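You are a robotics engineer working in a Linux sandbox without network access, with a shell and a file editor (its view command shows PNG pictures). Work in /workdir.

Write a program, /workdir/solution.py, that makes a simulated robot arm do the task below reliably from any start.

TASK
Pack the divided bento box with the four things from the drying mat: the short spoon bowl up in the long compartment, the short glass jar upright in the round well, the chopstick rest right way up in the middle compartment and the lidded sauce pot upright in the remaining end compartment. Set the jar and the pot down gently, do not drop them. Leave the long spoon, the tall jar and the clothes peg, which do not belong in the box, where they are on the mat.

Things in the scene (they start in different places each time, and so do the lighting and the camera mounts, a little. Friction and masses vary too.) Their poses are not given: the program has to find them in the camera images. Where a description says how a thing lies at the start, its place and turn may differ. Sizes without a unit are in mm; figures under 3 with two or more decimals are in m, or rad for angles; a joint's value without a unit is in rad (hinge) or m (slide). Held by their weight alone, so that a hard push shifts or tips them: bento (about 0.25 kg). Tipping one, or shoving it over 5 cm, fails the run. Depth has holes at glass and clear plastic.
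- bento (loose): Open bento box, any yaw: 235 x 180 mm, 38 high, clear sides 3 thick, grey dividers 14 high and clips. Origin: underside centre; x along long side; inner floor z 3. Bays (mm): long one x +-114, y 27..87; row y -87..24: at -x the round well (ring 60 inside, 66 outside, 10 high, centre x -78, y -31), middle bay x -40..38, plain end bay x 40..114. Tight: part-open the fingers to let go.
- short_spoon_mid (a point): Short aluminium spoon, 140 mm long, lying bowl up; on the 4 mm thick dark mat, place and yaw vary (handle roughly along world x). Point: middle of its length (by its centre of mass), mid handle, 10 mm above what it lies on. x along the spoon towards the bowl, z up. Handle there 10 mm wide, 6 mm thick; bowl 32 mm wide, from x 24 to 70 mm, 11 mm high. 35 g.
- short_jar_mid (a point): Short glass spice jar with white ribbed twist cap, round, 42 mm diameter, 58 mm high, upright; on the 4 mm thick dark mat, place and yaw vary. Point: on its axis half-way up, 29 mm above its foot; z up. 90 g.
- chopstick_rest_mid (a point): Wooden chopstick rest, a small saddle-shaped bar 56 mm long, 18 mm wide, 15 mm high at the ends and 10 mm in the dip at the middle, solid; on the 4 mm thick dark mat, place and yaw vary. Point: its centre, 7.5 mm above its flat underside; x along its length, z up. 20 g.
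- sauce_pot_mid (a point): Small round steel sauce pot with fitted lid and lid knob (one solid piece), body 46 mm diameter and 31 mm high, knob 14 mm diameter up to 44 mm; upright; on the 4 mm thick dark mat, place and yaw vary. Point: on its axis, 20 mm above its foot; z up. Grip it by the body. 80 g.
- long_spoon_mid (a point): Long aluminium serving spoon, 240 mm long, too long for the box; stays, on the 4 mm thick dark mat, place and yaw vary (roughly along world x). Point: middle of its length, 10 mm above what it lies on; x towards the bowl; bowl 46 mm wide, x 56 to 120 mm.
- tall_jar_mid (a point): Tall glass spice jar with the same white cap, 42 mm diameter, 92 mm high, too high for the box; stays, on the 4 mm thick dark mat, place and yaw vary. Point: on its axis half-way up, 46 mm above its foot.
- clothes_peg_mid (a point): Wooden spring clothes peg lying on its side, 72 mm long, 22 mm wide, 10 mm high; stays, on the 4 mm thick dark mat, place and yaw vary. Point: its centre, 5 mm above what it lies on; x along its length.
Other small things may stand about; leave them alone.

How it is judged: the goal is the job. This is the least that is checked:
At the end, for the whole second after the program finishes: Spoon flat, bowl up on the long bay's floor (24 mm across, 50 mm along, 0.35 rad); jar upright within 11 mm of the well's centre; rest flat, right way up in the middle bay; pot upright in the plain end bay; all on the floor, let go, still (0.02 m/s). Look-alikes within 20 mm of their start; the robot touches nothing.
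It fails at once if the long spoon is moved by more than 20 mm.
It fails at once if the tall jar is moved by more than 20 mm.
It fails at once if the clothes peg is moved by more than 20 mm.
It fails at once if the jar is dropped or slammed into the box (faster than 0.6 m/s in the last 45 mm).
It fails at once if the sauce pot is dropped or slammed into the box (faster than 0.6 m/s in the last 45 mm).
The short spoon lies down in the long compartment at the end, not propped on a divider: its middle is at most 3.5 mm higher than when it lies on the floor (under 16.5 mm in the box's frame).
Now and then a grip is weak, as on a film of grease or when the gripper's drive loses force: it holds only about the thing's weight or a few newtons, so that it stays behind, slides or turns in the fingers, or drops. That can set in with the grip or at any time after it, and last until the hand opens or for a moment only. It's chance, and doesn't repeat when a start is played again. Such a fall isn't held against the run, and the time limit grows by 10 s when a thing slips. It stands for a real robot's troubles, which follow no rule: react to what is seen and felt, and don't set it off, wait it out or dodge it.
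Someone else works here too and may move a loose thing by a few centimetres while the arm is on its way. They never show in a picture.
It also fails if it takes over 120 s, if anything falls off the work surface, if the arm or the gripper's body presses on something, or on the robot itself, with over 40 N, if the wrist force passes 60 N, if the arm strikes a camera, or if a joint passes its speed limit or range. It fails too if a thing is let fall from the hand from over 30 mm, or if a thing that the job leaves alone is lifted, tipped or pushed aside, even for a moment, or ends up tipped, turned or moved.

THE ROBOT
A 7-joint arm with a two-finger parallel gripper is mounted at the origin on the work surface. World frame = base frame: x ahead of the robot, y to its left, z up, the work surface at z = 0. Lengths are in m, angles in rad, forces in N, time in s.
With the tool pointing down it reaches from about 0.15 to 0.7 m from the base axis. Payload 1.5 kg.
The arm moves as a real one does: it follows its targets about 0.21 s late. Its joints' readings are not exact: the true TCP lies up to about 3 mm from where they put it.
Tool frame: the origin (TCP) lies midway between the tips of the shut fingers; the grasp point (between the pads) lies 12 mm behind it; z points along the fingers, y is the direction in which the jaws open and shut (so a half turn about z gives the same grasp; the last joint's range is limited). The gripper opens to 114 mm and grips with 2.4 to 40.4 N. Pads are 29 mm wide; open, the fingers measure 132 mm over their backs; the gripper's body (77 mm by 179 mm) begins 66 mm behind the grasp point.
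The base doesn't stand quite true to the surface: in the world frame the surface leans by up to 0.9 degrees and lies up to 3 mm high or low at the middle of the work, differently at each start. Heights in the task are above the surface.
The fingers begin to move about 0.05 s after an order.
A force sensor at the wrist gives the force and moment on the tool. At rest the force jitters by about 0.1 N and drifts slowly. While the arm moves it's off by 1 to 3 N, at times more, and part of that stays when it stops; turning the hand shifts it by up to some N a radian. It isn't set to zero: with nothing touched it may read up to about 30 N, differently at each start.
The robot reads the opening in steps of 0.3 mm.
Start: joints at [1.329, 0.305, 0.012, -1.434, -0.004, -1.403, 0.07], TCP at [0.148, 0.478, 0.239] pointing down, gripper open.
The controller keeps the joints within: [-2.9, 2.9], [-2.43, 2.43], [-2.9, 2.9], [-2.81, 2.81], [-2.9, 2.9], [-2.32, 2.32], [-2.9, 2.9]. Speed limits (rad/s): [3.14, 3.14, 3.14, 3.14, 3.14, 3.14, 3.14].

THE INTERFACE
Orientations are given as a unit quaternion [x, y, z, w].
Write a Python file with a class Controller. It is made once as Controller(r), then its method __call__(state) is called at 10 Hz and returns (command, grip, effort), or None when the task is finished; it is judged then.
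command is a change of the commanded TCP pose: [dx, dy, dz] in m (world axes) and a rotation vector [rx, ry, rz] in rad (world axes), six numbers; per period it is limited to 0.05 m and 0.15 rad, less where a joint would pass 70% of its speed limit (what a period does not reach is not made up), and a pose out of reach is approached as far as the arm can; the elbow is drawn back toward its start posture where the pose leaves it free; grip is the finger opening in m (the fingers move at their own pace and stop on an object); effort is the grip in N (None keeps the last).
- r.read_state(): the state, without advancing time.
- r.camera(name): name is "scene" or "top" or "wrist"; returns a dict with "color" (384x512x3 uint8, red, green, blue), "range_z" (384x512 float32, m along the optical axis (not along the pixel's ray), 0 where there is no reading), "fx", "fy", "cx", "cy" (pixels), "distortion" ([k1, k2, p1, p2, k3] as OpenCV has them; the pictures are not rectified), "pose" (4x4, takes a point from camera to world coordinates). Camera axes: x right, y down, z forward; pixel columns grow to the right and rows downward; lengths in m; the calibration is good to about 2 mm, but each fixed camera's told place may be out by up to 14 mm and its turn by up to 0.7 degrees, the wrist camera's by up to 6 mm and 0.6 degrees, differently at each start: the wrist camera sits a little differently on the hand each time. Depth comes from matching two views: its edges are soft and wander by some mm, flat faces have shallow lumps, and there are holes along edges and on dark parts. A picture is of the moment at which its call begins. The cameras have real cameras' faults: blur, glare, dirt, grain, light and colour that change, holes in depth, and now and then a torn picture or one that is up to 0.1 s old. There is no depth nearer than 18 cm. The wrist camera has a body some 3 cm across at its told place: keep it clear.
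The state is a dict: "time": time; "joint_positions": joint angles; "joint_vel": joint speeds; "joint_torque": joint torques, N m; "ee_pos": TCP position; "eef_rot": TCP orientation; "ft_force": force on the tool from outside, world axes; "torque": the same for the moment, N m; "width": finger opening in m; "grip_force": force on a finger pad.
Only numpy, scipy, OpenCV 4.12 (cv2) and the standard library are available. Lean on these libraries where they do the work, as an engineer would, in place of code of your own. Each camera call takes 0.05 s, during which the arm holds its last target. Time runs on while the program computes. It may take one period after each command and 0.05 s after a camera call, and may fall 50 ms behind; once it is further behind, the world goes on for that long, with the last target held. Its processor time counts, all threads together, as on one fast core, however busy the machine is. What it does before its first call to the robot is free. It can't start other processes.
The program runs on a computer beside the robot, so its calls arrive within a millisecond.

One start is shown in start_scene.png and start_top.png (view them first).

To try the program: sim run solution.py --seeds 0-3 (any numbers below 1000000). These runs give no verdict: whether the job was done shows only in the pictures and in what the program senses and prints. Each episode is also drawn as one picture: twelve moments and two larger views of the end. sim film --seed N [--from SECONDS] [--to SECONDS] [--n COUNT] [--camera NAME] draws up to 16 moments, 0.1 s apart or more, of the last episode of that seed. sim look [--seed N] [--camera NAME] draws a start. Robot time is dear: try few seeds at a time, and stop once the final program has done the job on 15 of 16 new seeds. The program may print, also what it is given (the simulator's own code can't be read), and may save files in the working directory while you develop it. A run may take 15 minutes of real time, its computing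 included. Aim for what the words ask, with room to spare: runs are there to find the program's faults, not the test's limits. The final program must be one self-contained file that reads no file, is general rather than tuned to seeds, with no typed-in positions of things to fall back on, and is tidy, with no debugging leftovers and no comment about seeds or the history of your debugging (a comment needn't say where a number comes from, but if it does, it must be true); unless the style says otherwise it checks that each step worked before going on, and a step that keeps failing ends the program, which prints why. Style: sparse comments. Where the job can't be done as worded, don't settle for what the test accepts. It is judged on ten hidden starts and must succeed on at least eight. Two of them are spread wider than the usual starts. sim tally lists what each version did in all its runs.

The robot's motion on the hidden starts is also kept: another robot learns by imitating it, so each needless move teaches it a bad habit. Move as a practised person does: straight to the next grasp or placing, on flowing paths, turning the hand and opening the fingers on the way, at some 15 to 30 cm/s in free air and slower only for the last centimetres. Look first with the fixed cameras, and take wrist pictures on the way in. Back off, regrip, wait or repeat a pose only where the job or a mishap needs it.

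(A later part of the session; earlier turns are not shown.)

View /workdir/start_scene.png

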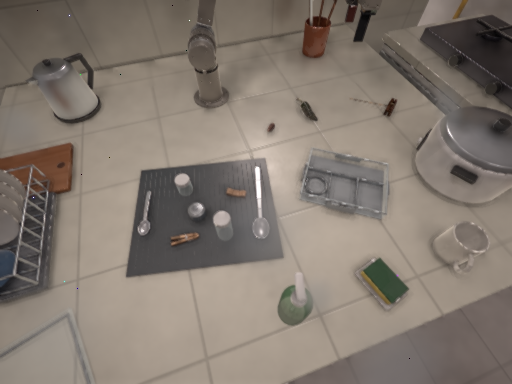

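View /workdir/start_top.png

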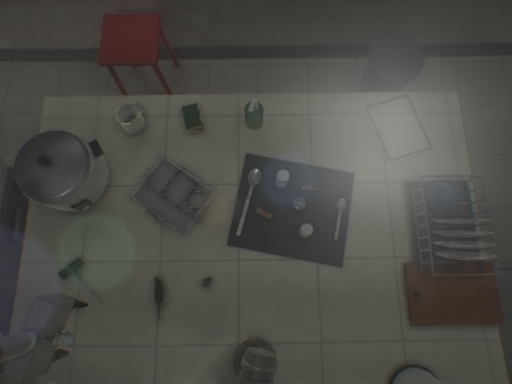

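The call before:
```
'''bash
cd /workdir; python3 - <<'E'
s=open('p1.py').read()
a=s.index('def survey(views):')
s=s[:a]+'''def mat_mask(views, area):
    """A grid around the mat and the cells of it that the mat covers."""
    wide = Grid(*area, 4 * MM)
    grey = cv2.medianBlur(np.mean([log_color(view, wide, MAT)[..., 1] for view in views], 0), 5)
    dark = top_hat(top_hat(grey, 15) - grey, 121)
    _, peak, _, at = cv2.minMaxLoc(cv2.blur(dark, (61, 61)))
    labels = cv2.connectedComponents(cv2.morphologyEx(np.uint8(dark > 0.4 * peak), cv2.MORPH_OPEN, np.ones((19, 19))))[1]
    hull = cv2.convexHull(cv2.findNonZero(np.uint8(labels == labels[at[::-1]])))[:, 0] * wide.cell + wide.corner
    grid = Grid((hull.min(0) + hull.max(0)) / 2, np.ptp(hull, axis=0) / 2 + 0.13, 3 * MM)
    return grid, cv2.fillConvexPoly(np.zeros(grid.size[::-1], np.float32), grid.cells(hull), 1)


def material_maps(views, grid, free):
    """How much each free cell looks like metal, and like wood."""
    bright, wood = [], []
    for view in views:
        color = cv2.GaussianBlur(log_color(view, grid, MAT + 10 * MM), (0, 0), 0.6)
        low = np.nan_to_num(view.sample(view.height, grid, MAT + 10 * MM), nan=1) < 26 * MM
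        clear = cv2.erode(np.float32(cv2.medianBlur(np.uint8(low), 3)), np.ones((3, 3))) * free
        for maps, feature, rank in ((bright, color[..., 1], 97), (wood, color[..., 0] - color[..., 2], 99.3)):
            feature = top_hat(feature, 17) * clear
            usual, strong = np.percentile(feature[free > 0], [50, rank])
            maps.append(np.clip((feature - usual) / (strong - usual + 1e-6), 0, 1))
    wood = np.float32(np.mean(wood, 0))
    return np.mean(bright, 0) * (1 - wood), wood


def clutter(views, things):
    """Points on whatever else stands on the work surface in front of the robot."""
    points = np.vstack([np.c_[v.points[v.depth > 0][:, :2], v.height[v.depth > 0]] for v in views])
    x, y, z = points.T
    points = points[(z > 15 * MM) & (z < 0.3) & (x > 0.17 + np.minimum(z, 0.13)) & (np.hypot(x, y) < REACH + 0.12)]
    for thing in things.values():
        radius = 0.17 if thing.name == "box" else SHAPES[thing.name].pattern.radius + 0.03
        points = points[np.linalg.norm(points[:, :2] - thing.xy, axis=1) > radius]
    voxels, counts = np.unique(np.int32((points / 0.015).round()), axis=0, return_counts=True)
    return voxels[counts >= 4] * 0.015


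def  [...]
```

```text
d/s0.pkl 0.33 1587 [1.07, 1.43]	d/s1.pkl 0.25 1489 [1.14, 1.48]
d/s2.pkl 0.33 1609 [1.04, 1.4]	d/s3.pkl 0.29 1558 [1.06, 1.47]
d/s4.pkl 0.3 1564 [1.14, 1.49]	d/s5.pkl 0.29 1613 [1.11, 1.51]
d/s6.pkl 0.35 1620 [1.08, 1.47]	d/s7.pkl 0.28 1618 [1.03, 1.46]
d/s8.pkl 0.23 1566 [1.02, 1.42]	d/s9.pkl 0.24 1497 [1.14, 1.47]
d/m10.pkl 0.28 1447 [1.14, 1.46]	d/m11.pkl 0.24 1579 [1.12, 1.31]
d/m12.pkl 0.23 1637 [1.01, 1.52]	d/m13.pkl 0.28 1680 [1.03, 1.43]
d/m14.pkl 0.36 1601 [1.1, 1.51]	d/m15.pkl 0.33 1548 [1.07, 1.44]
d/m16.pkl 0.36 1596 [1.1, 1.52]	d/m17.pkl 0.36 1638 [1.1, 1.49]
d/m18.pkl 0.39 1510 [1.17, 1.5]	d/m19.pkl 0.33 1682 [1.11, 1.38]
d/m20.pkl 0.25 1550 [1.09, 1.56]	d/m21.pkl 0.25 1527 [1.15, 1.47]
d/m22.pkl 0.29 1601 [1.09, 1.37]	d/m23.pkl 0.3 1628 [1.06, 1.36]
d/m24.pkl 0.33 1507 [1.08, 1.5]	d/m25.pkl 0.33 1621 [1.12, 1.31]
d/m26.pkl 0.35 1579 [1.08, 1.37]	d/m27.pkl 0.45 1662 [1.04, 1.48]
d/m28.pkl 0.35 1553 [1.07, 1.27]	d/m29.pkl 0.31 1690 [1.05, 1.46]
d/m30.pkl 0.24 1617 [1.02, 1.45]	d/m31.pkl 0.26 1575 [1.1, 1.52]
d/m32.pkl 0.22 1580 [1.04, 1.47]	d/m33.pkl 0.27 1565 [1.11, 1.49]
seed 0: stopped at 27.22 s: the program stopped with an error, or used up its computing time (27.22 s, 0.37 s of it while the program computed)
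  peaks (forces smoothed over 0.04 s; joint_speed as a share of its limit): {'wrist_N': 8.76, 'joint_speed': 0.5}
  printed:
    Traceback (most recent call last):
      File "/workdir/dev.py", line 1036, in __call__
        _pk.dump((st,a.wanted.copy(),a.pose.copy(),a.error.copy(),a.opening,_tm.process_time()-t,[tuple(repr(x) if isinstance(x,(Grasp,Thing)) else x for x in l) for l in _L],s.r.pics),s.fh);s.fh.flush();_L.clear();s.r.pics=[]
        ~~~~~~~~^^^^^^^^^^^^^^^^^^^^^^^^^^^^^^^^^^^^^^^^^^^^^^^^^^^^^^^^^^^^^^^^^^^^^^^^^^^^^^^^^^^^^^^^^^^^^^^^^^^^^^^^^^^^^^^^^^^^^^^^^^^^^^^^^^^^^^^^^^^^^^^^^^^^^^^^^^^^^^^^^^^^^^^^^^^^^^
    OSError: [Errno 27] File too large
seed 0 drawn, picture: /workdir/pics/film_36_0.png
1 run
0.00 [143.8 477.9 236.5] [1.28 0.   0.01] lag [ 2.5 -2.2 -1.3] err [0. 0. 0.] w 114.2 g 0.0 [  7.2  14.  -23.5] cpu 749
    0.72 mount [array([-0.0027, -0.0034,  0.0009]), array([-0.0028, -0.0034,  0.0008])]
    0.72 grasp jar Grasp(local=array([0.        , 0.        , 0.029     , 1.04719755, 0.        ,       0.        ]), width=0.042, cost=np.float64(0.0)) 0.9350
    0.72 path [0.3479 0.3016 0.033  1.0472 0.     0.    ] 0.0000 1.5204 1.2204 2.4204 [0.2365 0.155  0.051 ]
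0.82 [143.9 477.9 236.5] [1.28 0.   0.01] lag [ 9.6 -8.4 -5. ] err [-0.7  0.6  0.4] w 114.2 g 0.0 [  7.1  13.9 -23.6] cpu 3
0.92 [144.3 478.  236.8] [1.28 0.   0.01] lag [ 20.2 -17.9 -11. ] err [-1.2  1.2  0.8] w 114.2 g 0.0 [  6.5  14.3 -23.7] cpu 2
1.02 [149.5 474.7 235.6] [ 1.27 -0.    0.  ] lag [ 29.3 -27.  -17. ] err [-1.2  1.4  1.1] w 114.2 g 0.0 [  7.3  14.5 -23.4] cpu 2
1.12 [158.8 467.7 231.8] [ 1.26 -0.    0.  ] lag [ 36.7 -34.4 -21.5] err [-1.   1.5  1.2] w 114.2 g 0.0 [  6.5  14.8 -23.3] cpu 3
1.22 [170.8 457.8 226.1] [ 1.25 -0.   -0.  ] lag [ 43.3 -40.6 -24.8] err [-0.9  1.5  1.3] w 114.2 g 0.0 [  7.7  14.6 -24. ] cpu 2
1.32 [185.3 445.6 219. ] [ 1.23  0.   -0.  ] lag [ 48.5 -45.4 -27. ] err [-0.9  1.6  1.4] w 111.9 g 0.0 [  6.2  14.2 -23.9] cpu 2
1.42 [201.8 431.6 210.9] [ 1.21  0.   -0.  ] lag [ 52.1 -48.7 -28.1] err [-0.8  1.6  1.5] w 102.0 g 0.0 [  6.9  14.2 -24.3] cpu 2
1.52 [219.9 416.  202.1] [ 1.19  0.   -0.  ] lag [ 53.8 -50.3 -28. ] err [-0.8  1.7  1.6] w 90.8 g 0.0 [  7.9  15.  -23.7] cpu 2
1.62 [239.2 399.4 193.1] [ 1.17  0.   -0.  ] lag [ 53.4 -50.  -26.6] err [-0.8  1.8  1.6] w 79.6 g 0.0 [  7.3  14.8 -22.9] cpu 1
1.72 [258.7 382.4 184.7] [ 1.15 -0.   -0.  ] lag [ 58.8 -54.5 -27. ] err [-0.8  1.9  1.7] w 71.4 g 0.0 [  8.2  15.1 -23.7] cpu 39
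    1.77 sight jar [0.3419 0.311 ] 0.0000 0.7605 0.9370 0.0582 0.0071
    1.77 sight peg [0.4519 0.262 ] 1.1298 0.7071 0.9249 0.0083 0.0053
    1.77 sight rest [0.372  0.2347] 1.0774 0.9235 1.0000 0.0148 0.0059
1.87 [287.4 357.4 175.2] [ 1.11 -0.01 -0.  ] lag [ 46.3 -41.5 -24.6] err [-0.8  2.   1.9] w 70.1 g 0.0 [  9.3  13.2 -23.5] cpu 68
    1.92 sight jar [0.3423 0.311 ] 0.0000 0.6564 0.8854 0.0581 0.0076
    1.92 sight long spoon [0.4621 0.4143] -0.0256 0.6911 0.7734 0.0104 0.0076
    1.92 sight peg [0.4518 0.2617] 1.1370 0.7058 0.9910 0.0087 0.0058
    1.92 sight rest [0.3733 0.2349] 1.1050 0.9252 0.9962 0.0146 0.0063
2.02 [310.5 336.9 166.1] [ 1.09 -0.01 -0.  ] lag [ 32.1 -27.7 -40. ] err [-0.8  2.1  2.2] w 70.1 g 0.0 [  8.3  13.4 -23.3] cpu 93
    2.07 sight jar [0.3431 0.3189] 0.0000 0.5274 0.5731 0.0581 0.0080
    2.07 sight long spoon [0.4618 0.4141] -0.0222 0.5819 0.6342 0.0101 0.0081
    2.07 sight peg [0.4525 0.2617] 1.1317 0.6823 0.8799 0.0068 0.0062
    2.12 sight rest [0.3731 0.2347] 1.1360 0.9004 0.9579 0.0148 0.0066
2.22 [333.8 317.3 155.6] [ 1.06 -0.01 -0.  ] lag [  9.2  -7.3 -62.2] err [-0.8  2.2  3. ] w 70.1 g 0.0 [  7.7  13.1 -22.4] cpu 55
    2.27 sight jar [0.3415 0.3135] 0.0000 0.5438 0.6762 0.0582 0.0083
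    2.27 sight long spoon [0.4408 0.4145] -0.0125 0.5116 0.5911 0.0098 0.0086
    2.27 sight peg [0.4532 0.2617] 1.1200 0.6330 0.8198 0.0059 0.0065
    2.27 sight rest [0.3742 0.2356] 1.1354 0.5723 0.6705 0.0141 0.0068
2.37 [342.5 311.3 137.4] [ 1.05 -0.   -0.  ] lag [ -0.1  -0.1 -72.5] err [-0.6  2.2  3.6] w 70.1 g 0.0 [  7.9  13.6 -23. ] cpu 82
    2.42 sight jar [0.342  0.3116] 0.0000 0.5799 0.8195 0.0581 0.0085
    2.42 sight long spoon [0.4298 0.4141] -0.0256 0.4658 0.5998 0.0094 0.0088
    2.42 sight peg [0.4531 0.2618] 1.1304 0.6644 0.9189 0.0082 0.0067
    2.42 sight rest [0.3753 0.236 ] 1.1266 0.3541 0.3180 0.0140 0.0071
2.52 [347.2 307.5 109.6] [ 1.04 -0.   -0.  ] lag [ -5.    3.8 -58.4] err [-0.4  2.1  4. ] w 70.1 g 0.0 [  7.9  13.2 -23.4] cpu 69
    2.57 sight jar [0.3429 0.3108] 0.0000 0.5642 0.8711 0.0583 0.0085
    2.57 sight long spoon [0.4188 0.4131] -0.0376 0.3936 0.5924 0.0081 0.0091
    2.57 sight peg [0.4532 0.2611] 1.1374 0.7178 0.9970 0.0089 0.0069
    2.57 sight rest [0.3784 0.2383] 1.2966 0.2495 0.1686 0.0024 0.0071
2.67 [348.1 307.5  80.4] [ 1.04 -0.   -0.  ] lag [ -6.    4.  -34.4] err [-0.1  1.8  4.5] w 70.1 g 0.0 [  8.3  13.7 -24. ] cpu 2
2.77 [347.9 307.9  65.4] [ 1.04 -0.   -0.  ] lag [ -5.8   3.7 -23.2] err [0.6 1.5 5.2] w 70.1 g 0.0 [  9.2  14.7 -24.5] cpu 1
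2.87 [347.2 308.2  54.2] [ 1.04  0.   -0.  ] lag [ -5.2   3.4 -14.6] err [1.4 0.9 5.6] w 70.1 g 0.0 [  8.5  13.3 -23.6] cpu 2
2.97 [346.5 308.9  46.5] [ 1.04 -0.   -0.  ] lag [-4.5  2.7 -8.4] err [2.2 0.5 5.6] w 70.1 g 0.0 [  8.6  13.9 -23.3] cpu 3
3.07 [345.5 309.7  41.2] [ 1.04 -0.   -0.  ] lag [-3.5  1.9 -3.7] err [2.8 0.2 5.2] w 70.1 g 0.0 [  8.5  13.9 -23.5] cpu 2
3.17 [344.3 310.7  37.7] [ 1.05 -0.   -0.  ] lag [-2.4  1.  -0.2] err [3.2 0.1 4.7] w 70.1 g 0.0 [  8.2  13.7 -23.9] cpu 2
3.27 [343.1 311.6  35.8] [ 1.05 -0.   -0.  ] lag [-1.1  0.   1.7] err [3.2 0.2 4.1] w 70.1 g 0.0 [  8.6  13.7 -23.3] cpu 1
3.37 [342.3 312.2  35.1] [ 1.05  0.   -0.  ] lag [-0.3 -0.6  2.4] err [3.2 0.4 3.6] w 67.4 g 0.0 [  8.3  13.5 -23.5] cpu 1
3.47 [342.3 311.7  34.7] [ 1.05  0.   -0.  ] lag [-0.3 -0.   2.8] err [3.3 0.4 3. ] w 57.9 g 0.0 [  8.2  13.8 -23.6] cpu 1
3.57 [342.4 311.3  34.5] [ 1.05  0.   -0.  ] lag [-0.4  0.3  3. ] err [3.3 0.4 3. ] w 46.7 g 0.0 [  8.3  13.6 -23.5] cpu 1
3.67 [342.6 311.1  34.4] [ 1.05  0.   -0.  ] lag [-0.7  0.6  3.1] err [3.3 0.4 3. ] w 41.8 g 15.0 [  8.4  13.9 -22.2] cpu 1
3.77 [342.3 310.8  34.4] [1.05 0.   0.  ] lag [-0.3  0.8  8.4] err [3.4 0.1 2. ] w 41.8 g 15.0 [  8.5  13.7 -24.2] cpu 6
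    3.77 closed jar 0.0418 [ 0.0003 -0.0008 -0.003  -0.0016  0.0034  0.0002] 14.9929 -0.7792
    3.77 path [ 0.6607 -0.2576  0.03    0.3662  0.      0.    ] 0.1309 3.3929 2.9429 4.1429 [0.0375 0.1232 0.1232 0.048 ]
3.87 [341.8 310.5  34.8] [1.05 0.   0.  ] lag [ 0.6  0.4 21.8] err [ 3.3 -0.3  1.2] w 41.8 g 15.0 [  8.5  13.7 -25.1] cpu 2
3.97 [341.1 309.8  37.5] [1.05 0.   0.  ] lag [ 3.3 -2.6 37.5] err [ 3.1 -0.6  0.7] w 41.8 g 15.0 [  8.4  13.9 -25.4] cpu 2
4.07 [339.6 308.   45. ] [1.05 0.01 0.  ] lag [ 8.6 -7.3 49.4] err [ 2.8 -0.8  0.5] w 41.8 g 15.0 [  8.1  13.3 -24.7] cpu 2
4.17 [341.4 307.7  58.8] [1.04 0.01 0.  ] lag [ 11.9 -16.3  52.3] err [ 2.7 -0.9  0.3] w 41.8 g 15.0 [  8.1  12.7 -25. ] cpu 2
4.27 [344.5 306.3  75.8] [ 1.04 -0.    0.  ] lag [ 15.3 -26.6  45.7] err [ 2.7 -0.8  0.2] w 41.8 g 15.0 [  8.5  13.3 -24.2] cpu 2
4.37 [348.  300.8  93. ] [ 1.03 -0.    0.  ] lag [ 19.7 -35.1  30.1] err [ 2.6 -0.7  0. ] w 41.8 g 15.0 [  7.6  14.4 -24.9] cpu 1
4.47 [353.5 292.  107.8] [ 1.02 -0.    0.  ] lag [ 23.2 -42.4  15.3] err [ 2.5 -0.5 -0.2] w 41.8 g 15.0 [  8.3  14.7 -24.8] cpu 2
4.57 [360.5 280.3 117.3] [ 1.01 -0.    0.  ] lag [ 26.2 -48.7   5.9] err [ 2.4 -0.2 -0.3] w 41.8 g 15.0 [  8.9  14.2 -24.6] cpu 1
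4.67 [369.1 265.5 121.8] [ 0.99 -0.   -0.  ] lag [ 28.6 -53.6   1.3] err [ 2.4 -0.  -0.3] w 41.8 g 15.0 [  8.7  12.8 -24.8] cpu 2
4.77 [378.3 249.2 123.7] [ 0.97 -0.   -0.  ] lag [ 31.3 -58.5  -0.5] err [ 2.3  0.1 -0.3] w 41.8 g 15.0 [  7.8  12.7 -24.2] cpu 2
4.87 [388.3 231.3 124.4] [ 0.95 -0.   -0.  ] lag [ 33.9 -63.   -1.3] err [ 2.3  0.3 -0.2] w 41.8 g 15.0 [  9.2  13.3 -24.5] cpu 2
4.97 [399.4 211.9 125.6] [ 0.93 -0.   -0.  ] lag [ 36.1 -67.2  -2.4] err [ 2.3  0.4 -0.2] w 41.8 g 15.0 [  9.3  13.6 -24.3] cpu 3
5.07 [411.5 191.  127.3] [ 0.9  -0.01 -0.  ] lag [ 37.6 -70.8  -4.1] err [ 2.2  0.6 -0.1] w 41.8 g 15.0 [  9.3  12.8 -25.7] cpu 1
5.17 [424.1 168.8 127.7] [ 0.87 -0.01 -0.  ] lag [ 39.2 -73.8  -4.6] err [2.2 0.7 0. ] w 41.8 g 15.0 [  8.5  11.9 -25.9] cpu 2
5.27 [437.2 145.4 127.8] [ 0.85 -0.01 -0.  ] lag [ 40.4 -76.2  -4.6] err [2.2 0.9 0.1] w 41.8 g 15.0 [ 10.   12.1 -24.7] cpu 1
5.37 [450.9 121.2 127.8] [ 0.82 -0.01 -0.  ] lag [ 41.3 -78.   -4.6] err [2.1 1.  0.2] w 41.8 g 15.0 [  9.1  13.2 -24.5] cpu 2
5.47 [465.   96.1 127.8] [ 0.79 -0.01 -0.  ] lag [ 41.9 -79.1  -4.6] err [2.1 1.1 0.3] w 41.8 g 15.0 [  8.9  12.8 -24.5] cpu 2
5.57 [479.4  70.6 127.8] [ 0.76 -0.01 -0.  ] lag [ 42.1 -79.6  -4.6] err [2.1 1.3 0.4] w 41.8 g 15.0 [  9.1  12.2 -23.8] cpu 2
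5.67 [493.9  44.6 127.8] [ 0.73 -0.01 -0.  ] lag [ 42.  -79.5  -4.6] err [2.  1.4 0.5] w 41.8 g 15.0 [ 10.7  13.  -23.8] cpu 3
5.77 [508.5  18.5 127.8] [ 0.69 -0.01 -0.  ] lag [ 41.6 -78.8  -4.6] err [2.  1.6 0.6] w 41.8 g 15.0 [ 10.9  12.  -24.3] cpu 2
5.87 [523.   -8.7 128. ] [ 0.66 -0.01 -0.  ] lag [ 41.  -76.3  -4.8] err [2.  1.7 0.7] w 41.8 g 15.0 [ 10.4  11.4 -24.5] cpu 2
5.97 [537.2 -35.5 128.1] [ 0.63 -0.   -0.  ] lag [ 40.1 -73.2  -5. ] err [1.9 1.8 0.8] w 41.8 g 15.0 [ 11.6  12.3 -23.2] cpu 2
6.07 [551.3 -60.9 128.1] [ 0.6 -0.  -0. ] lag [ 38.8 -70.6  -5. ] err [1.9 1.9 0.9] w 41.8 g 15.0 [ 10.3  13.  -24. ] cpu 2
6.17 [565.  -85.7 128.1] [ 0.57 -0.   -0.  ] lag [ 37.1 -67.3  -5. ] err [1.9 2.  1. ] w 41.8 g 15.0 [  9.8  11.6 -23.9] cpu 1
6.27 [ 578.2 -109.4  128.1] [ 0.54 -0.   -0.  ] lag [ 35.1 -63.7  -4.9] err [1.8 2.1 1.1] w 41.8 g 15.0 [  9.4  11.2 -24.5] cpu 2
6.37 [ 590.9 -132.1  128. ] [ 0.51 -0.   -0.  ] lag [ 32.7 -59.4  -4.8] err [1.8 2.2 1.2] w 41.8 g 15.0 [ 10.2  11.3 -24.8] cpu 2
6.47 [ 602.8 -153.8  127.9] [ 0.49 -0.   -0.  ] lag [ 34.3 -61.8  -4.8] err [1.7 2.3 1.4] w 41.8 g 15.0 [ 10.1  11.1 -24.7] cpu 91
    6.52 sight box [ 0.5905 -0.2931] 3.2508 0.3925 0.6081 0.7377 -0.0020
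6.62 [ 617.1 -183.3  127.7] [ 0.45 -0.   -0.  ] lag [ 32.4 -49.9  -6.8] err [1.6 2.4 1.5] w 41.8 g 15.0 [ 10.6  11.7 -24.8] cpu 63
    6.67 sight box [ 0.5906 -0.2945] 3.2669 0.3812 0.6081 0.7158 -0.0018
6.77 [ 630.5 -209.4  127.5] [ 0.42 -0.   -0.01] lag [ 27.6 -36.7 -22. ] err [1.4 2.4 1.8] w 41.8 g 15.0 [ 11.8  10.1 -25.2] cpu 65
    6.82 sight box [ 0.5905 -0.2941] 3.2600 0.3380 0.4899 0.7158 -0.0021
6.92 [ 642.7 -229.2  125.8] [ 0.4 -0.  -0. ] lag [ 20.2 -24.3 -44.1] err [1.1 2.4 2.3] w 41.8 g 15.0 [ 10.1  11.4 -23.7] cpu 59
    6.97 sight box [ 0.5907 -0.2944] 3.2587 0.3006 0.2736 0.6393 -0.0001
7.07 [ 653.1 -245.3  116. ] [ 0.39 -0.   -0.  ] lag [ 10.9  -9.3 -57.4] err [0.9 2.2 2.9] w 41.8 g 15.0 [ 10.7  11.  -23.8] cpu 68
    7.12 sight box [ 0.5906 -0.2946] 3.2620 0.2358 0.1588 0.5683 -0.0008
7.22 [ 660.6 -254.1   95.2] [ 0.38 -0.   -0.  ] lag [  3.6  -0.4 -50.8] err [0.9 2.  3.4] w 41.8 g 15.0 [ 10.9  11.5 -24.6] cpu 60
    7.27 sight box [ 0.5912 -0.2946] 3.2590 0.1909 0.0473 0.4153 0.0014
7.37 [ 666.7 -256.9   72.9] [ 0.38 -0.   -0.  ] lag [ -2.4   2.5 -36.3] err [1.2 1.8 4.1] w 41.8 g 15.0 [ 11.5  11.3 -24.4] cpu 80
    7.42 sight box [ 0.5915 -0.2965] 3.2709 0.1711 0.0405 0.3443 0.0002
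7.52 [ 667.8 -255.9   53.5] [ 0.38 -0.    0.  ] lag [ -3.4   1.5 -20.4] err [1.7 1.6 4.9] w 41.8 g 15.0 [ 11.1  11.2 -25.1] cpu 1
7.62 [ 668.5 -254.5   44.3] [ 0.38 -0.    0.  ] lag [ -4.1   0.1 -13.6] err [2.5 1.7 5.4] w 41.8 g 15.0 [ 11.   11.1 -25. ] cpu 1
7.72 [ 668.8 -253.2   37.1] [ 0.38 -0.    0.  ] lag [-4.4 -1.2 -7.6] err [3.4 2.  5.3] w 41.8 g 15.0 [ 11.3  11.8 -24.9] cpu 1
7.82 [ 667.3 -254.8   32.2] [ 0.38 -0.    0.  ] lag [-2.9  0.4 -3. ] err [3.8 1.8 5. ] w 41.8 g 15.0 [ 11.3  11.5 -24.8] cpu 2
7.92 [ 666.2 -255.8   29. ] [0.38 0.   0.  ] lag [-1.8  1.4 -0.9] err [4.1 1.4 4.4] w 41.8 g 15.0 [ 11.1  11.9 -24.2] cpu 1
8.02 [ 665.9 -256.2   28.4] [0.37 0.   0.  ] lag [-1.4  1.8  0. ] err [4.1 1.4 4.4] w 41.8 g 15.0 [ 11.7  11.9 -15.4] cpu 1
    8.02 down jar [ 0.0014 -0.0019 -0.0007 -0.0059  0.0002  0.0003] 8.8438 0.0418
8.12 [ 665.8 -256.6   26.1] [ 0.38  0.   -0.  ] lag [-1.4  2.2  2.3] err [4.1 1.4 4.4] w 44.1 g 0.0 [ 10.7  11.  -23.2] cpu 1
8.22 [ 661.8 -255.7   23.9] [0.38 0.01 0.01] lag [2.6 1.3 9.5] err [3.1 0.9 2.9] w 51.3 g 0.0 [  9.5  11.6 -22.7] cpu 13
    8.22 grasp pot Grasp(local=array([0.        , 0.        , 0.013     , 0.26179939, 0.        ,       0.        ]), width=0.046, cost=np.float64(0.0)) 0.3030
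    8.22 path [0.5574 0.316  0.017  0.2618 0.     0.    ] 0.1630 3.0649 2.6149 3.8626 [0.0284 0.148  0.148  0.035 ]
8.32 [ 663.9 -256.3   22.8] [0.38 0.   0.  ] lag [ 0.4  2.1 23.7] err [3.2 0.4 1.3] w 52.6 g 0.0 [ 10.9  11.1 -23.3] cpu 2
8.42 [ 663.5 -255.7   24.9] [0.38 0.   0.  ] lag [ 0.2  5.  40.2] err [3.1 0.3 0.3] w 52.6 g 0.0 [ 10.9  11.1 -23.8] cpu 2
8.52 [ 661.7 -254.4   32.3] [0.38 0.01 0.01] lag [ 0.7 10.8 54.3] err [ 2.9  0.3 -0.2] w 52.6 g 0.0 [ 10.5  11.7 -24.4] cpu 2
8.62 [ 661.2 -252.8   47.1] [0.38 0.01 0.01] lag [-0.7 19.7 61.1] err [ 2.7  0.3 -0.4] w 52.6 g 0.0 [ 11.1  10.1 -24.6] cpu 2
8.72 [ 663.8 -251.4   67. ] [ 0.38 -0.   -0.  ] lag [-6.  31.9 60.4] err [ 2.8  0.1 -0.5] w 52.6 g 0.0 [ 12.4  10.4 -22.6] cpu 2
8.82 [ 661.5 -247.    87.9] [ 0.37 -0.   -0.  ] lag [-6.7 44.  53.6] err [ 2.8 -0.1 -0.6] w 52.6 g 0.0 [ 11.2  11.3 -24.5] cpu 2
8.92 [ 659.7 -238.   108.5] [ 0.37 -0.   -0.  ] lag [-8.5 54.  39.4] err [ 2.8 -0.4 -0.7] w 55.3 g 0.0 [ 10.6  10.7 -22.7] cpu 2
9.02 [ 658.6 -223.1  127.6] [ 0.37 -0.01 -0.  ] lag [-11.4  60.4  20.4] err [ 2.8 -0.7 -0.8] w 65.1 g 0.0 [ 11.   10.7 -22.5] cpu 2
9.12 [ 657.8 -205.3  141.8] [ 0.37 -0.01 -0.01] lag [-14.9  65.9   6.2] err [ 3.  -1.  -0.7] w 72.7 g 0.0 [ 10.9  10.2 -22.2] cpu 2
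< truncated lines 144-185 >
...] cpu 2
11.72 [554.7 330.4  45.5] [ 0.26 -0.    0.  ] lag [ -0.   -5.6 -21.1] err [ 4.3 -1.4  5.2] w 74.0 g 0.0 [ 11.2  10.1 -23.5] cpu 2
11.82 [554.7 329.2  35.5] [ 0.26 -0.    0.  ] lag [  0.   -4.3 -13.1] err [ 4.2 -0.6  5.8] w 74.0 g 0.0 [ 11.   10.1 -23.5] cpu 2
11.92 [554.4 328.3  28.4] [ 0.26 -0.   -0.  ] lag [ 0.3 -3.4 -7. ] err [ 4.2 -0.   5.8] w 74.0 g 0.0 [ 12.   10.5 -23.2] cpu 2
12.02 [554.  327.6  23.5] [ 0.26  0.   -0.  ] lag [ 0.7 -2.7 -2.3] err [4.  0.5 5.4] w 74.0 g 0.0 [ 11.4  10.3 -23.9] cpu 2
12.12 [553.8 326.9  20.5] [ 0.26  0.   -0.  ] lag [ 0.9 -2.   0.8] err [3.8 0.8 4.8] w 74.0 g 0.0 [ 11.6  10.6 -23.5] cpu 2
12.22 [554.1 325.8  19.1] [ 0.26  0.   -0.  ] lag [ 0.6 -0.8  2.2] err [3.7 0.9 4.2] w 71.4 g 0.0 [ 11.3  10.6 -23.5] cpu 1
12.32 [554.5 324.8  18.7] [ 0.26  0.   -0.  ] lag [0.2 0.1 2.6] err [3.7 0.7 3.6] w 61.9 g 0.0 [ 11.4  10.8 -23.6] cpu 1
12.42 [554.8 324.   18.5] [ 0.26  0.   -0.  ] lag [-0.1  0.9  2.7] err [3.7 0.7 3.6] w 50.7 g 0.0 [ 11.1  10.9 -23.6] cpu 1
12.52 [555.  323.6  18.5] [ 0.26  0.   -0.  ] lag [-0.3  1.3  2.7] err [3.7 0.7 3.6] w 45.7 g 15.0 [ 11.4  10.9 -23.5] cpu 1
12.62 [555.  323.6  18.5] [ 0.26  0.   -0.  ] lag [-0.3  1.4  7.7] err [3.8 0.2 2.7] w 45.7 g 15.0 [ 11.3  10.9 -23.1] cpu 8
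    12.62 closed pot 0.0457 [ 0.0003 -0.0014 -0.0027 -0.0018  0.0017 -0.0015] 14.9760 0.3444
    12.62 path [ 0.5105 -0.2727  0.0135  0.1184  0.      0.    ] 0.1638 3.1601 2.7101 3.9396 [0.0212 0.1414 0.1414 0.0315]
12.72 [555.1 323.4  18.5] [ 0.26  0.   -0.  ] lag [-0.4  1.3 20.7] err [ 3.9 -0.1  1.9] w 45.7 g 15.0 [ 11.4  11.  -23.5] cpu 2
12.82 [553.9 322.3  18.6] [ 0.26  0.01 -0.  ] lag [ 0.6 -1.  39.1] err [ 3.6 -0.7  0.8] w 45.7 g 15.0 [ 11.8  10.6 -25.2] cpu 1
12.92 [551.  321.2  23.6] [ 0.26  0.01 -0.01] lag [ 2.9 -6.8 55.6] err [ 3.2 -1.   0.1] w 45.7 g 15.0 [ 11.   10.3 -26.1] cpu 1
13.02 [552.6 321.6  38.5] [ 0.26  0.01 -0.  ] lag [  0.6 -17.6  62.4] err [ 3.2 -1.  -0.2] w 45.7 g 15.0 [ 12.    9.9 -25.8] cpu 2
13.12 [553.8 319.1  58.5] [ 0.26  0.   -0.  ] lag [ -1.6 -28.5  61.7] err [ 3.2 -0.9 -0.4] w 45.7 g 15.0 [ 10.9  11.5 -24.4] cpu 1
13.22 [553.9 312.8  79.3] [ 0.26  0.   -0.  ] lag [ -2.9 -38.4  55.2] err [ 3.2 -0.9 -0.5] w 45.7 g 15.0 [ 11.1  10.7 -24. ] cpu 1
13.32 [553.2 303.6  99.9] [ 0.26 -0.    0.  ] lag [ -3.7 -48.   41.3] err [ 3.2 -0.8 -0.7] w 45.7 g 15.0 [ 11.8  10.4 -24.5] cpu 2
13.42 [552.4 291.7 118.6] [ 0.26 -0.    0.  ] lag [ -4.4 -57.3  22.8] err [ 3.2 -0.5 -0.8] w 45.7 g 15.0 [ 11.6  11.6 -24.3] cpu 1
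13.52 [554.  276.1 133.9] [ 0.25 -0.01  0.  ] lag [ -7.7 -64.8   7.4] err [ 3.4 -0.2 -0.8] w 45.7 g 15.0 [ 11.4  12.3 -23.5] cpu 1
13.62 [552.  256.1 140.7] [ 0.25 -0.01  0.  ] lag [ -7.6 -69.8   0.7] err [ 3.5  0.  -0.7] w 45.7 g 15.0 [ 11.3  11.5 -25.1] cpu 1
13.72 [549.6 234.2 143. ] [ 0.24 -0.    0.  ] lag [ -7.  -74.3  -1.6] err [ 3.5  0.2 -0.7] w 45.7 g 15.0 [ 10.8  11.4 -24.7] cpu 1
13.82 [547.9 211.  144.1] [ 0.23 -0.    0.  ] lag [ -7.4 -78.7  -2.7] err [ 3.6  0.4 -0.6] w 45.7 g 15.0 [ 10.7   9.9 -24.7] cpu 1
13.92 [546.1 186.1 144.5] [ 0.23 -0.    0.  ] lag [ -7.7 -82.4  -3.2] err [ 3.7  0.6 -0.5] w 45.7 g 15.0 [ 10.7   9.9 -24.7] cpu 1
14.02 [544.2 159.6 144.7] [ 0.22 -0.    0.  ] lag [ -8.  -85.2  -3.4] err [ 3.7  0.7 -0.4] w 45.7 g 15.0 [ 10.5  10.6 -23.9] cpu 1
14.12 [542.2 132.  144.8] [ 0.22 -0.    0.  ] lag [ -8.2 -87.4  -3.4] err [ 3.8  0.9 -0.3] w 45.7 g 15.0 [ 11.7  10.6 -24. ] cpu 1
14.22 [540.1 103.4 144.8] [ 0.21 -0.    0.  ] lag [ -8.3 -88.7  -3.4] err [ 3.8  1.  -0.3] w 45.7 g 15.0 [ 12.1  10.3 -24.7] cpu 1
14.32 [537.9  74.1 144.7] [ 0.2 -0.   0. ] lag [ -8.4 -89.2  -3.4] err [ 3.9  1.2 -0.2] w 45.7 g 15.0 [ 11.1  10.6 -24.1] cpu 1
14.42 [535.7  44.4 144.7] [ 0.2 -0.   0. ] lag [ -8.3 -88.9  -3.3] err [ 3.9  1.3 -0.1] w 45.7 g 15.0 [ 11.9  10.2 -24.8] cpu 2
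14.52 [533.5  14.6 144.6] [ 0.19 -0.    0.  ] lag [ -8.2 -87.9  -3.3] err [ 4.   1.4 -0. ] w 45.7 g 15.0 [ 11.9  11.1 -23.9] cpu 2
14.62 [531.2 -15.2 144.6] [ 0.18 -0.    0.  ] lag [ -8.  -86.   -3.2] err [4.  1.6 0. ] w 45.7 g 15.0 [ 11.3   9.8 -24.6] cpu 2
14.72 [528.9 -44.5 144.6] [ 0.18 -0.    0.  ] lag [ -7.6 -83.4  -3.2] err [4.  1.7 0.1] w 45.7 g 15.0 [ 11.7   9.4 -24.7] cpu 3
14.82 [525.2 -73.2 144.9] [ 0.17 -0.    0.  ] lag [ -5.8 -80.   -3.5] err [4.  1.9 0.2] w 45.7 g 15.0 [ 11.1  10.6 -24.1] cpu 2
14.92 [ 521.2 -100.9  145.7] [ 0.16 -0.    0.  ] lag [ -3.6 -76.   -4.3] err [4.  2.  0.3] w 45.7 g 15.0 [ 11.1   9.2 -25.2] cpu 2
15.02 [ 518.8 -127.3  145.9] [ 0.16 -0.    0.  ] lag [ -2.7 -71.1  -4.5] err [3.9 2.2 0.4] w 45.7 g 15.0 [ 10.8   9.  -25.6] cpu 2
15.12 [ 517.1 -152.6  146. ] [ 0.15 -0.    0.  ] lag [ -3.2 -74.1  -4.6] err [3.9 2.4 0.6] w 45.7 g 15.0 [ 11.6  10.3 -24.2] cpu 77
    15.17 sight box [ 0.5905 -0.2926] 3.2559 0.4386 0.6284 0.7814 -0.0026
15.27 [ 514.8 -187.6  145.9] [ 0.14 -0.   -0.  ] lag [ -2.6 -60.4 -10.2] err [3.8 2.5 0.8] w 45.7 g 15.0 [ 11.9  10.  -24.8] cpu 89
    15.32 sight box [ 0.5903 -0.2928] 3.2607 0.4537 0.6486 0.7541 -0.0021
15.42 [ 511.1 -215.7  145.7] [ 0.13 -0.    0.  ] lag [ -0.2 -47.5 -35.3] err [3.6 2.8 1. ] w 45.7 g 15.0 [ 11.5   9.6 -23.4] cpu 58
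    15.47 sight box [ 0.5899 -0.2933] 3.2597 0.4164 0.6723 0.7377 -0.0019
15.57 [ 509.4 -241.6  142. ] [ 0.12 -0.   -0.  ] lag [  0.7 -29.3 -66.4] err [3.4 2.9 1.6] w 45.7 g 15.0 [ 11.6   8.6 -23.4] cpu 61
    15.62 sight box [ 0.5895 -0.2934] 3.2623 0.3783 0.7466 0.6721 -0.0017
15.72 [ 511.2 -259.3  124.5] [ 0.12 -0.   -0.  ] lag [ -1.4 -12.4 -80.4] err [3.4 2.9 2.1] w 45.7 g 15.0 [ 11.8   9.6 -23.1] cpu 55
    15.77 sight box [ 0.5895 -0.2937] 3.2612 0.3435 0.6959 0.6339 -0.0014
15.87 [ 512.2 -270.5   95.9] [ 0.12 -0.01 -0.  ] lag [ -2.6  -1.4 -67.9] err [3.5 2.8 2.6] w 45.7 g 15.0 [ 12.1  10.2 -24.8] cpu 93
    15.92 sight box [ 0.5895 -0.2939] 3.2594 0.3206 0.7196 0.5738 -0.0013
16.02 [ 511.  -274.7   64. ] [ 0.12 -0.    0.  ] lag [ -1.6   2.6 -43.8] err [3.6 2.6 3.2] w 45.7 g 15.0 [ 11.2   9.4 -25. ] cpu 57
    16.07 sight box [ 0.5895 -0.2943] 3.2602 0.3079 0.7669 0.4645 -0.0011
16.17 [ 511.3 -276.1   40.9] [ 0.12 -0.   -0.  ] lag [ -1.8   4.  -24.1] err [3.8 2.  4.4] w 45.7 g 15.0 [ 11.5   9.4 -24.8] cpu 1
16.27 [ 511.2 -275.8   30.5] [ 0.12 -0.   -0.  ] lag [ -1.8   3.6 -15.9] err [4.1 1.3 5.3] w 45.7 g 15.0 [ 11.9   9.3 -24.8] cpu 1
16.37 [ 510.7 -274.8   22.4] [ 0.12 -0.    0.  ] lag [-1.4  2.6 -9.1] err [4.3 0.9 5.5] w 45.7 g 15.0 [ 11.6   9.1 -24.7] cpu 1
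16.47 [ 510.6 -273.4   16.8] [ 0.12 -0.    0.  ] lag [-1.2  1.1 -3.8] err [4.5 0.8 5.3] w 45.7 g 15.0 [ 11.3   9.8 -24.5] cpu 2
16.57 [ 510.8 -271.6   13.1] [ 0.12 -0.    0.  ] lag [-1.4 -0.7 -1.1] err [4.9 1.2 4.8] w 45.7 g 15.0 [ 11.9  10.6 -24.6] cpu 1
16.67 [ 510.5 -272.3   12.6] [ 0.12 -0.    0.  ] lag [-1.1  0.1  0. ] err [4.9 1.2 4.8] w 45.7 g 15.0 [ 11.8  10.7 -19.2] cpu 1
    16.67 down pot [ 0.0011 -0.0001 -0.0004  0.0035 -0.0006  0.0002] 4.2569 0.0457
16.77 [ 510.3 -273.1   11.2] [ 0.12 -0.   -0.  ] lag [-1.   0.8  1.4] err [4.9 1.2 4.8] w 48.0 g 0.0 [ 11.4   9.8 -24. ] cpu 1
16.87 [ 507.9 -273.1    9.9] [0.12 0.   0.  ] lag [1.4 0.9 7.5] err [4.3 0.8 3.9] w 55.3 g 0.0 [ 11.7   9.7 -23.4] cpu 10
    16.87 grasp rest Grasp(local=array([0.   , 0.   , 0.003, 0.   , 0.   , 0.   ]), width=0.018000000000000002, cost=np.float64(0.0)) 1.5027
    16.87 path [0.3733 0.2349 0.0096 1.1354 0.     0.    ] 0.2947 2.9199 2.4699 3.6910 [0.0126 0.1361 0.1361 0.0276]
16.97 [ 507.1 -273.2    9.5] [0.12 0.   0.  ] lag [ 2.3  0.9 20.6] err [3.7 0.6 3.1] w 56.6 g 0.0 [ 11.5   9.6 -23.6] cpu 2
17.07 [ 507.7 -273.4    9.5] [0.12 0.   0.  ] lag [ 1.7  1.1 39. ] err [3.5 0.4 1.8] w 56.6 g 0.0 [ 11.7   9.5 -23.8] cpu 2
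17.17 [ 504.8 -271.4   14.3] [0.12 0.01 0.01] lag [ 3.9  1.5 55.4] err [3.1 0.6 1. ] w 56.6 g 0.0 [ 11.4  10.2 -24. ] cpu 2
17.27 [ 506.4 -271.8   28.4] [0.12 0.01 0.  ] lag [ 0.6  8.4 63.1] err [2.9 0.6 0.7] w 56.6 g 0.0 [ 11.4   9.6 -23.4] cpu 2
17.37 [ 508.8 -272.    47.4] [0.12 0.   0.  ] lag [-4.5 18.7 63.9] err [2.9 0.5 0.4] w 56.6 g 0.0 [ 11.6   9.8 -24.1] cpu 2
17.47 [ 507.9 -270.    67.8] [ 0.12 -0.   -0.  ] lag [-7.2 30.3 58.9] err [2.9 0.4 0.2] w 56.6 g 0.0 [ 12.3   9.8 -24.2] cpu 2
17.57 [ 505.4 -266.    88.6] [ 0.13 -0.   -0.  ] lag [-9.2 42.9 46.6] err [2.9 0.2 0. ] w 56.6 g 0.0 [ 11.6  11.6 -24.7] cpu 1
17.67 [ 502.9 -256.6  107.8] [ 0.15 -0.   -0.  ] lag [-11.9  52.8  28.3] err [ 2.9 -0.  -0.2] w 54.3 g 0.0 [ 10.8  10.6 -23.7] cpu 2
17.77 [ 502.4 -244.3  124. ] [ 0.18 -0.01 -0.01] lag [-17.2  62.2  12.1] err [ 3.  -0.4 -0.3] w 47.4 g 0.0 [ 11.9   9.4 -23.3] cpu 1
17.87 [ 498.2 -227.6  132.6] [ 0.21 -0.01 -0.01] lag [-19.4  69.2   3.5] err [ 3.1 -0.7 -0.3] w 46.1 g 0.0 [ 12.   10.8 -23.2] cpu 1
17.97 [ 492.7 -207.9  136.4] [ 0.25 -0.01 -0.  ] lag [-20.8  74.9  -0.4] err [ 3.2 -1.  -0.3] w 46.1 g 0.0 [ 11.2  11.5 -22.5] cpu 2
18.07 [ 487.5 -186.   138.1] [ 0.29 -0.01 -0.  ] lag [-22.7  79.9  -2. ] err [ 3.3 -1.2 -0.2] w 46.1 g 0.0 [ 11.2  11.4 -23.2] cpu 2
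18.17 [ 481.5 -162.   138.7] [ 0.34 -0.01 -0.  ] lag [-24.2  83.7  -2.7] err [ 3.4 -1.4 -0.1] w 46.1 g 0.0 [ 11.1  10.3 -24.2] cpu 2
18.27 [ 475.  -136.3  139. ] [ 0.39 -0.01 -0.  ] lag [-25.4  86.6  -3. ] err [ 3.5 -1.6 -0.1] w 46.1 g 0.0 [ 11.   10.6 -24. ] cpu 1
18.37 [ 468.3 -109.2  139.2] [ 0.44 -0.01 -0.  ] lag [-26.4  88.4  -3.1] err [ 3.6 -1.8 -0. ] w 46.1 g 0.0 [ 11.4  11.1 -22.1] cpu 1
18.47 [461.2 -81.  139.3] [ 0.5  -0.01 -0.  ] lag [-27.   89.1  -3.2] err [ 3.7 -2.   0. ] w 46.1 g 0.0 [ 10.8  11.8 -24.5] cpu 1
18.57 [453.9 -51.6 139.3] [ 0.56 -0.01 -0.  ] lag [-27.5  88.3  -3.2] err [ 3.8 -2.1  0.1] w 46.1 g 0.0 [  9.8  12.5 -22.7] cpu 1
18.67 [446.5 -21.1 139.3] [ 0.62 -0.01 -0.  ] lag [-27.5  85.8  -3.2] err [ 3.9 -2.2  0.1] w 46.1 g 0.0 [ 10.5  12.4 -24.3] cpu 2
18.77 [438.8   7.5 139.3] [ 0.68 -0.01 -0.  ] lag [-27.1  84.2  -3.2] err [ 4.  -2.3  0.2] w 46.1 g 0.0 [  9.8  11.8 -22.7] cpu 1
18.87 [431.1  36.2 139.2] [ 0.73 -0.01 -0.  ] lag [-26.3  81.2  -3.1] err [ 4.1 -2.4  0.2] w 46.1 g 0.0 [  9.2  14.3 -24.3] cpu 1
18.97 [423.6  64.1 139.2] [ 0.79 -0.01 -0.  ] lag [-25.2  77.2  -3.1] err [ 4.2 -2.6  0.3] w 46.1 g 0.0 [  9.4  13.4 -24.3] cpu 1
19.07 [416.3  91.1 139.1] [ 0.84 -0.01 -0.  ] lag [-23.8  72.3  -3. ] err [ 4.3 -2.7  0.3] w 46.1 g 0.0 [  8.   12.8 -23.8] cpu 1
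19.17 [409.3 116.8 139. ] [ 0.9  -0.01 -0.  ] lag [-24.5  75.1  -3. ] err [ 4.5 -2.8  0.4] w 46.1 g 0.0 [  8.8  12.7 -22.9] cpu 27
    19.22 sight rest [0.3732 0.2334] 1.1059 0.8910 0.9349 0.0148 0.0087
    19.22 sight peg [0.4509 0.2583] 1.1141 0.4382 0.6667 0.0011 0.0085
19.32 [399.8 149.9 139. ] [ 0.96 -0.01 -0.  ] lag [-21.1  63.6 -12.2] err [ 4.6 -3.   0.5] w 46.1 g 0.0 [  8.5  13.  -23.9] cpu 37
    19.37 sight rest [0.3729 0.2337] 1.1179 0.8966 0.9272 0.0147 0.0085
    19.37 sight spoon [0.4533 0.0984] -0.0620 0.6785 0.6986 0.0102 0.0059
    19.37 sight peg [0.4515 0.2587] 1.1147 0.5208 0.7628 0.0013 0.0081
19.47 [390.  176.7 138.9] [ 1.02 -0.   -0.  ] lag [-15.2  51.3 -40.7] err [ 4.8 -3.4  0.7] w 46.1 g 0.0 [  7.7  13.1 -23.6] cpu 55
    19.52 sight rest [0.3728 0.2337] 1.0930 0.8379 0.7854 0.0146 0.0083
    19.52 sight spoon [0.4538 0.0982] -0.0586 0.7618 0.8310 0.0101 0.0056
    19.52 sight peg [0.4523 0.2607] 1.1234 0.6494 0.9550 0.0035 0.0078
19.62 [383.4 202.2 133.6] [ 1.06 -0.01 -0.  ] lag [-10.4  31.6 -70.3] err [ 4.9 -3.7  1.1] w 46.1 g 0.0 [  8.3  14.2 -23. ] cpu 55
    19.67 sight rest [0.3728 0.2338] 1.0959 0.8303 0.7778 0.0145 0.0080
    19.67 sight spoon [0.4539 0.0984] -0.0630 0.8168 0.9127 0.0100 0.0055
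    19.67 sight peg [0.4524 0.2614] 1.1161 0.6258 0.9039 0.0038 0.0076
19.77 [380.3 222.5 115.1] [ 1.09 -0.01 -0.01] lag [ -7.4  11.3 -79.8] err [ 5.1 -3.7  1.5] w 46.1 g 0.0 [  7.7  13.8 -22.3] cpu 53
    19.82 sight rest [0.3731 0.2341] 1.0824 0.8649 0.9425 0.0150 0.0079
    19.82 sight spoon [0.4543 0.0988] -0.0677 0.7557 0.9352 0.0097 0.0055
    19.82 sight peg [0.4528 0.2604] 1.1266 0.6293 0.9279 0.0051 0.0075
19.92 [376.6 234.6  84.9] [ 1.11 -0.01 -0.  ] lag [ -3.6  -0.6 -61.5] err [ 5.2 -3.6  2.1] w 46.1 g 0.0 [  7.4  13.6 -23. ] cpu 51
    19.97 sight rest [0.3736 0.2353] 1.0849 0.6685 0.7395 0.0145 0.0079
    19.97 sight spoon [0.4539 0.0982] -0.0587 0.5039 0.5746 0.0105 0.0054
    19.97 sight peg [0.4532 0.2605] 1.1374 0.6384 0.8679 0.0066 0.0075
20.07 [375.  238.3  55.1] [ 1.11 -0.01 -0.  ] lag [ -2.   -4.2 -36.7] err [ 5.3 -3.3  3. ] w 46.1 g 0.0 [  8.3  13.8 -24.7] cpu 2
20.17 [374.7 239.1  40.6] [ 1.11 -0.01 -0.  ] lag [ -1.6  -5.  -25.7] err [ 5.6 -2.6  4.2] w 46.1 g 0.0 [  8.2  13.2 -23.6] cpu 2
20.27 [374.4 239.3  29.7] [ 1.1  -0.01 -0.  ] lag [ -1.2  -5.1 -17.2] err [ 5.8 -1.7  5.1] w 46.1 g 0.0 [  8.2  13.3 -23.4] cpu 2
20.37 [373.5 238.2  21.5] [ 1.1 -0.  -0. ] lag [ -0.3  -4.  -10.2] err [ 5.8 -1.1  5.5] w 46.1 g 0.0 [  8.   13.5 -23.3] cpu 2
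20.47 [372.8 237.   15.6] [ 1.1 -0.  -0. ] lag [ 0.4 -2.8 -4.6] err [ 5.6 -0.6  5.4] w 46.1 g 0.0 [  7.9  13.7 -23.5] cpu 2
20.57 [372.1 236.1  11.6] [1.09 0.   0.  ] lag [ 1.1 -1.9 -0.7] err [ 5.3 -0.3  4.9] w 46.1 g 0.0 [  8.2  13.8 -23.6] cpu 1
20.67 [371.7 235.4   9.4] [1.09 0.   0.  ] lag [ 1.4 -1.3  1.5] err [ 4.9 -0.1  4.4] w 43.4 g 0.3 [  8.5  13.8 -23.4] cpu 1
20.77 [370.1 235.8   9.3] [1.09 0.   0.  ] lag [ 3.  -1.7  1.7] err [4.1 0.3 4. ] w 33.9 g 3.7 [  6.2  15.5 -16. ] cpu 1
20.87 [370.  235.3   9.3] [1.09 0.   0.  ] lag [ 3.2 -1.2  1.7] err [4.1 0.3 4. ] w 22.7 g 3.7 [  6.5  15.4 -16.1] cpu 1
20.97 [370.1 234.9   9.3] [1.09 0.   0.  ] lag [ 3.  -0.8  1.7] err [4.1 0.3 4. ] w 17.8 g 18.3 [  6.5  15.6 -17.1] cpu 1
21.07 [370.1 234.9   9.3] [1.09 0.   0.  ] lag [ 3.  -0.8  7.1] err [3.1 0.5 3.5] w 17.8 g 17.8 [  6.3  15.9 -17.4] cpu 6
    21.07 closed rest 0.0178 [-0.003   0.0008 -0.0016  0.0053  0.0028  0.0031] 17.8248 5.9386
    21.07 path [ 0.5868 -0.263   0.0041  1.6894  0.      0.    ] 0.1369 2.8428 2.3928 3.5928 [0.0109 0.1047 0.1047 0.0221]
21.17 [370.1 234.9   9.3] [1.09 0.   0.  ] lag [ 3.4 -1.6 21. ] err [2.4 0.7 3. ] w 17.8 g 16.4 [  6.4  15.9 -19.4] cpu 2
21.27 [371.4 232.7   9.9] [1.09 0.   0.  ] lag [ 3.9 -3.8 39.2] err [2.3 0.3 2.1] w 17.8 g 15.0 [  8.9  13.9 -23.6] cpu 2
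21.37 [372.1 229.8  15.8] [1.08 0.01 0.  ] lag [ 6.7 -8.8 53.7] err [ 2.2 -0.1  1.5] w 17.8 g 15.0 [  7.8  13.7 -24.4] cpu 2
21.47 [374.5 228.8  29.6] [1.08 0.01 0.  ] lag [  9.1 -19.1  58.3] err [ 2.2 -0.2  1.2] w 17.8 g 15.0 [  8.3  13.4 -24. ] cpu 1
21.57 [375.9 227.   47.1] [1.09 0.   0.  ] lag [ 13.9 -31.5  53.7] err [ 2.2 -0.1  1. ] w 17.8 g 15.0 [  7.6  15.9 -24.3] cpu 1
21.67 [380.1 219.3  65.7] [1.1 0.  0. ] lag [ 17.  -40.7  39. ] err [ 2.2 -0.   0.8] w 17.8 g 15.0 [  7.9  14.8 -23.9] cpu 2
21.77 [385.2 208.7  82.3] [1.11 0.   0.  ] lag [ 20.2 -49.5  22.4] err [2.2 0.1 0.5] w 17.8 g 15.0 [  8.1  15.1 -22.5] cpu 1
21.87 [391.3 195.   93.7] [ 1.13  0.   -0.  ] lag [ 23.2 -57.2  11. ] err [2.2 0.3 0.3] w 17.8 g 15.0 [  8.2  14.4 -22.2] cpu 1
21.97 [398.3 178.4  99.6] [1.15 0.   0.  ] lag [ 26.1 -63.7   5.1] err [2.1 0.5 0.1] w 17.8 g 15.0 [  7.2  14.7 -22.9] cpu 1
```

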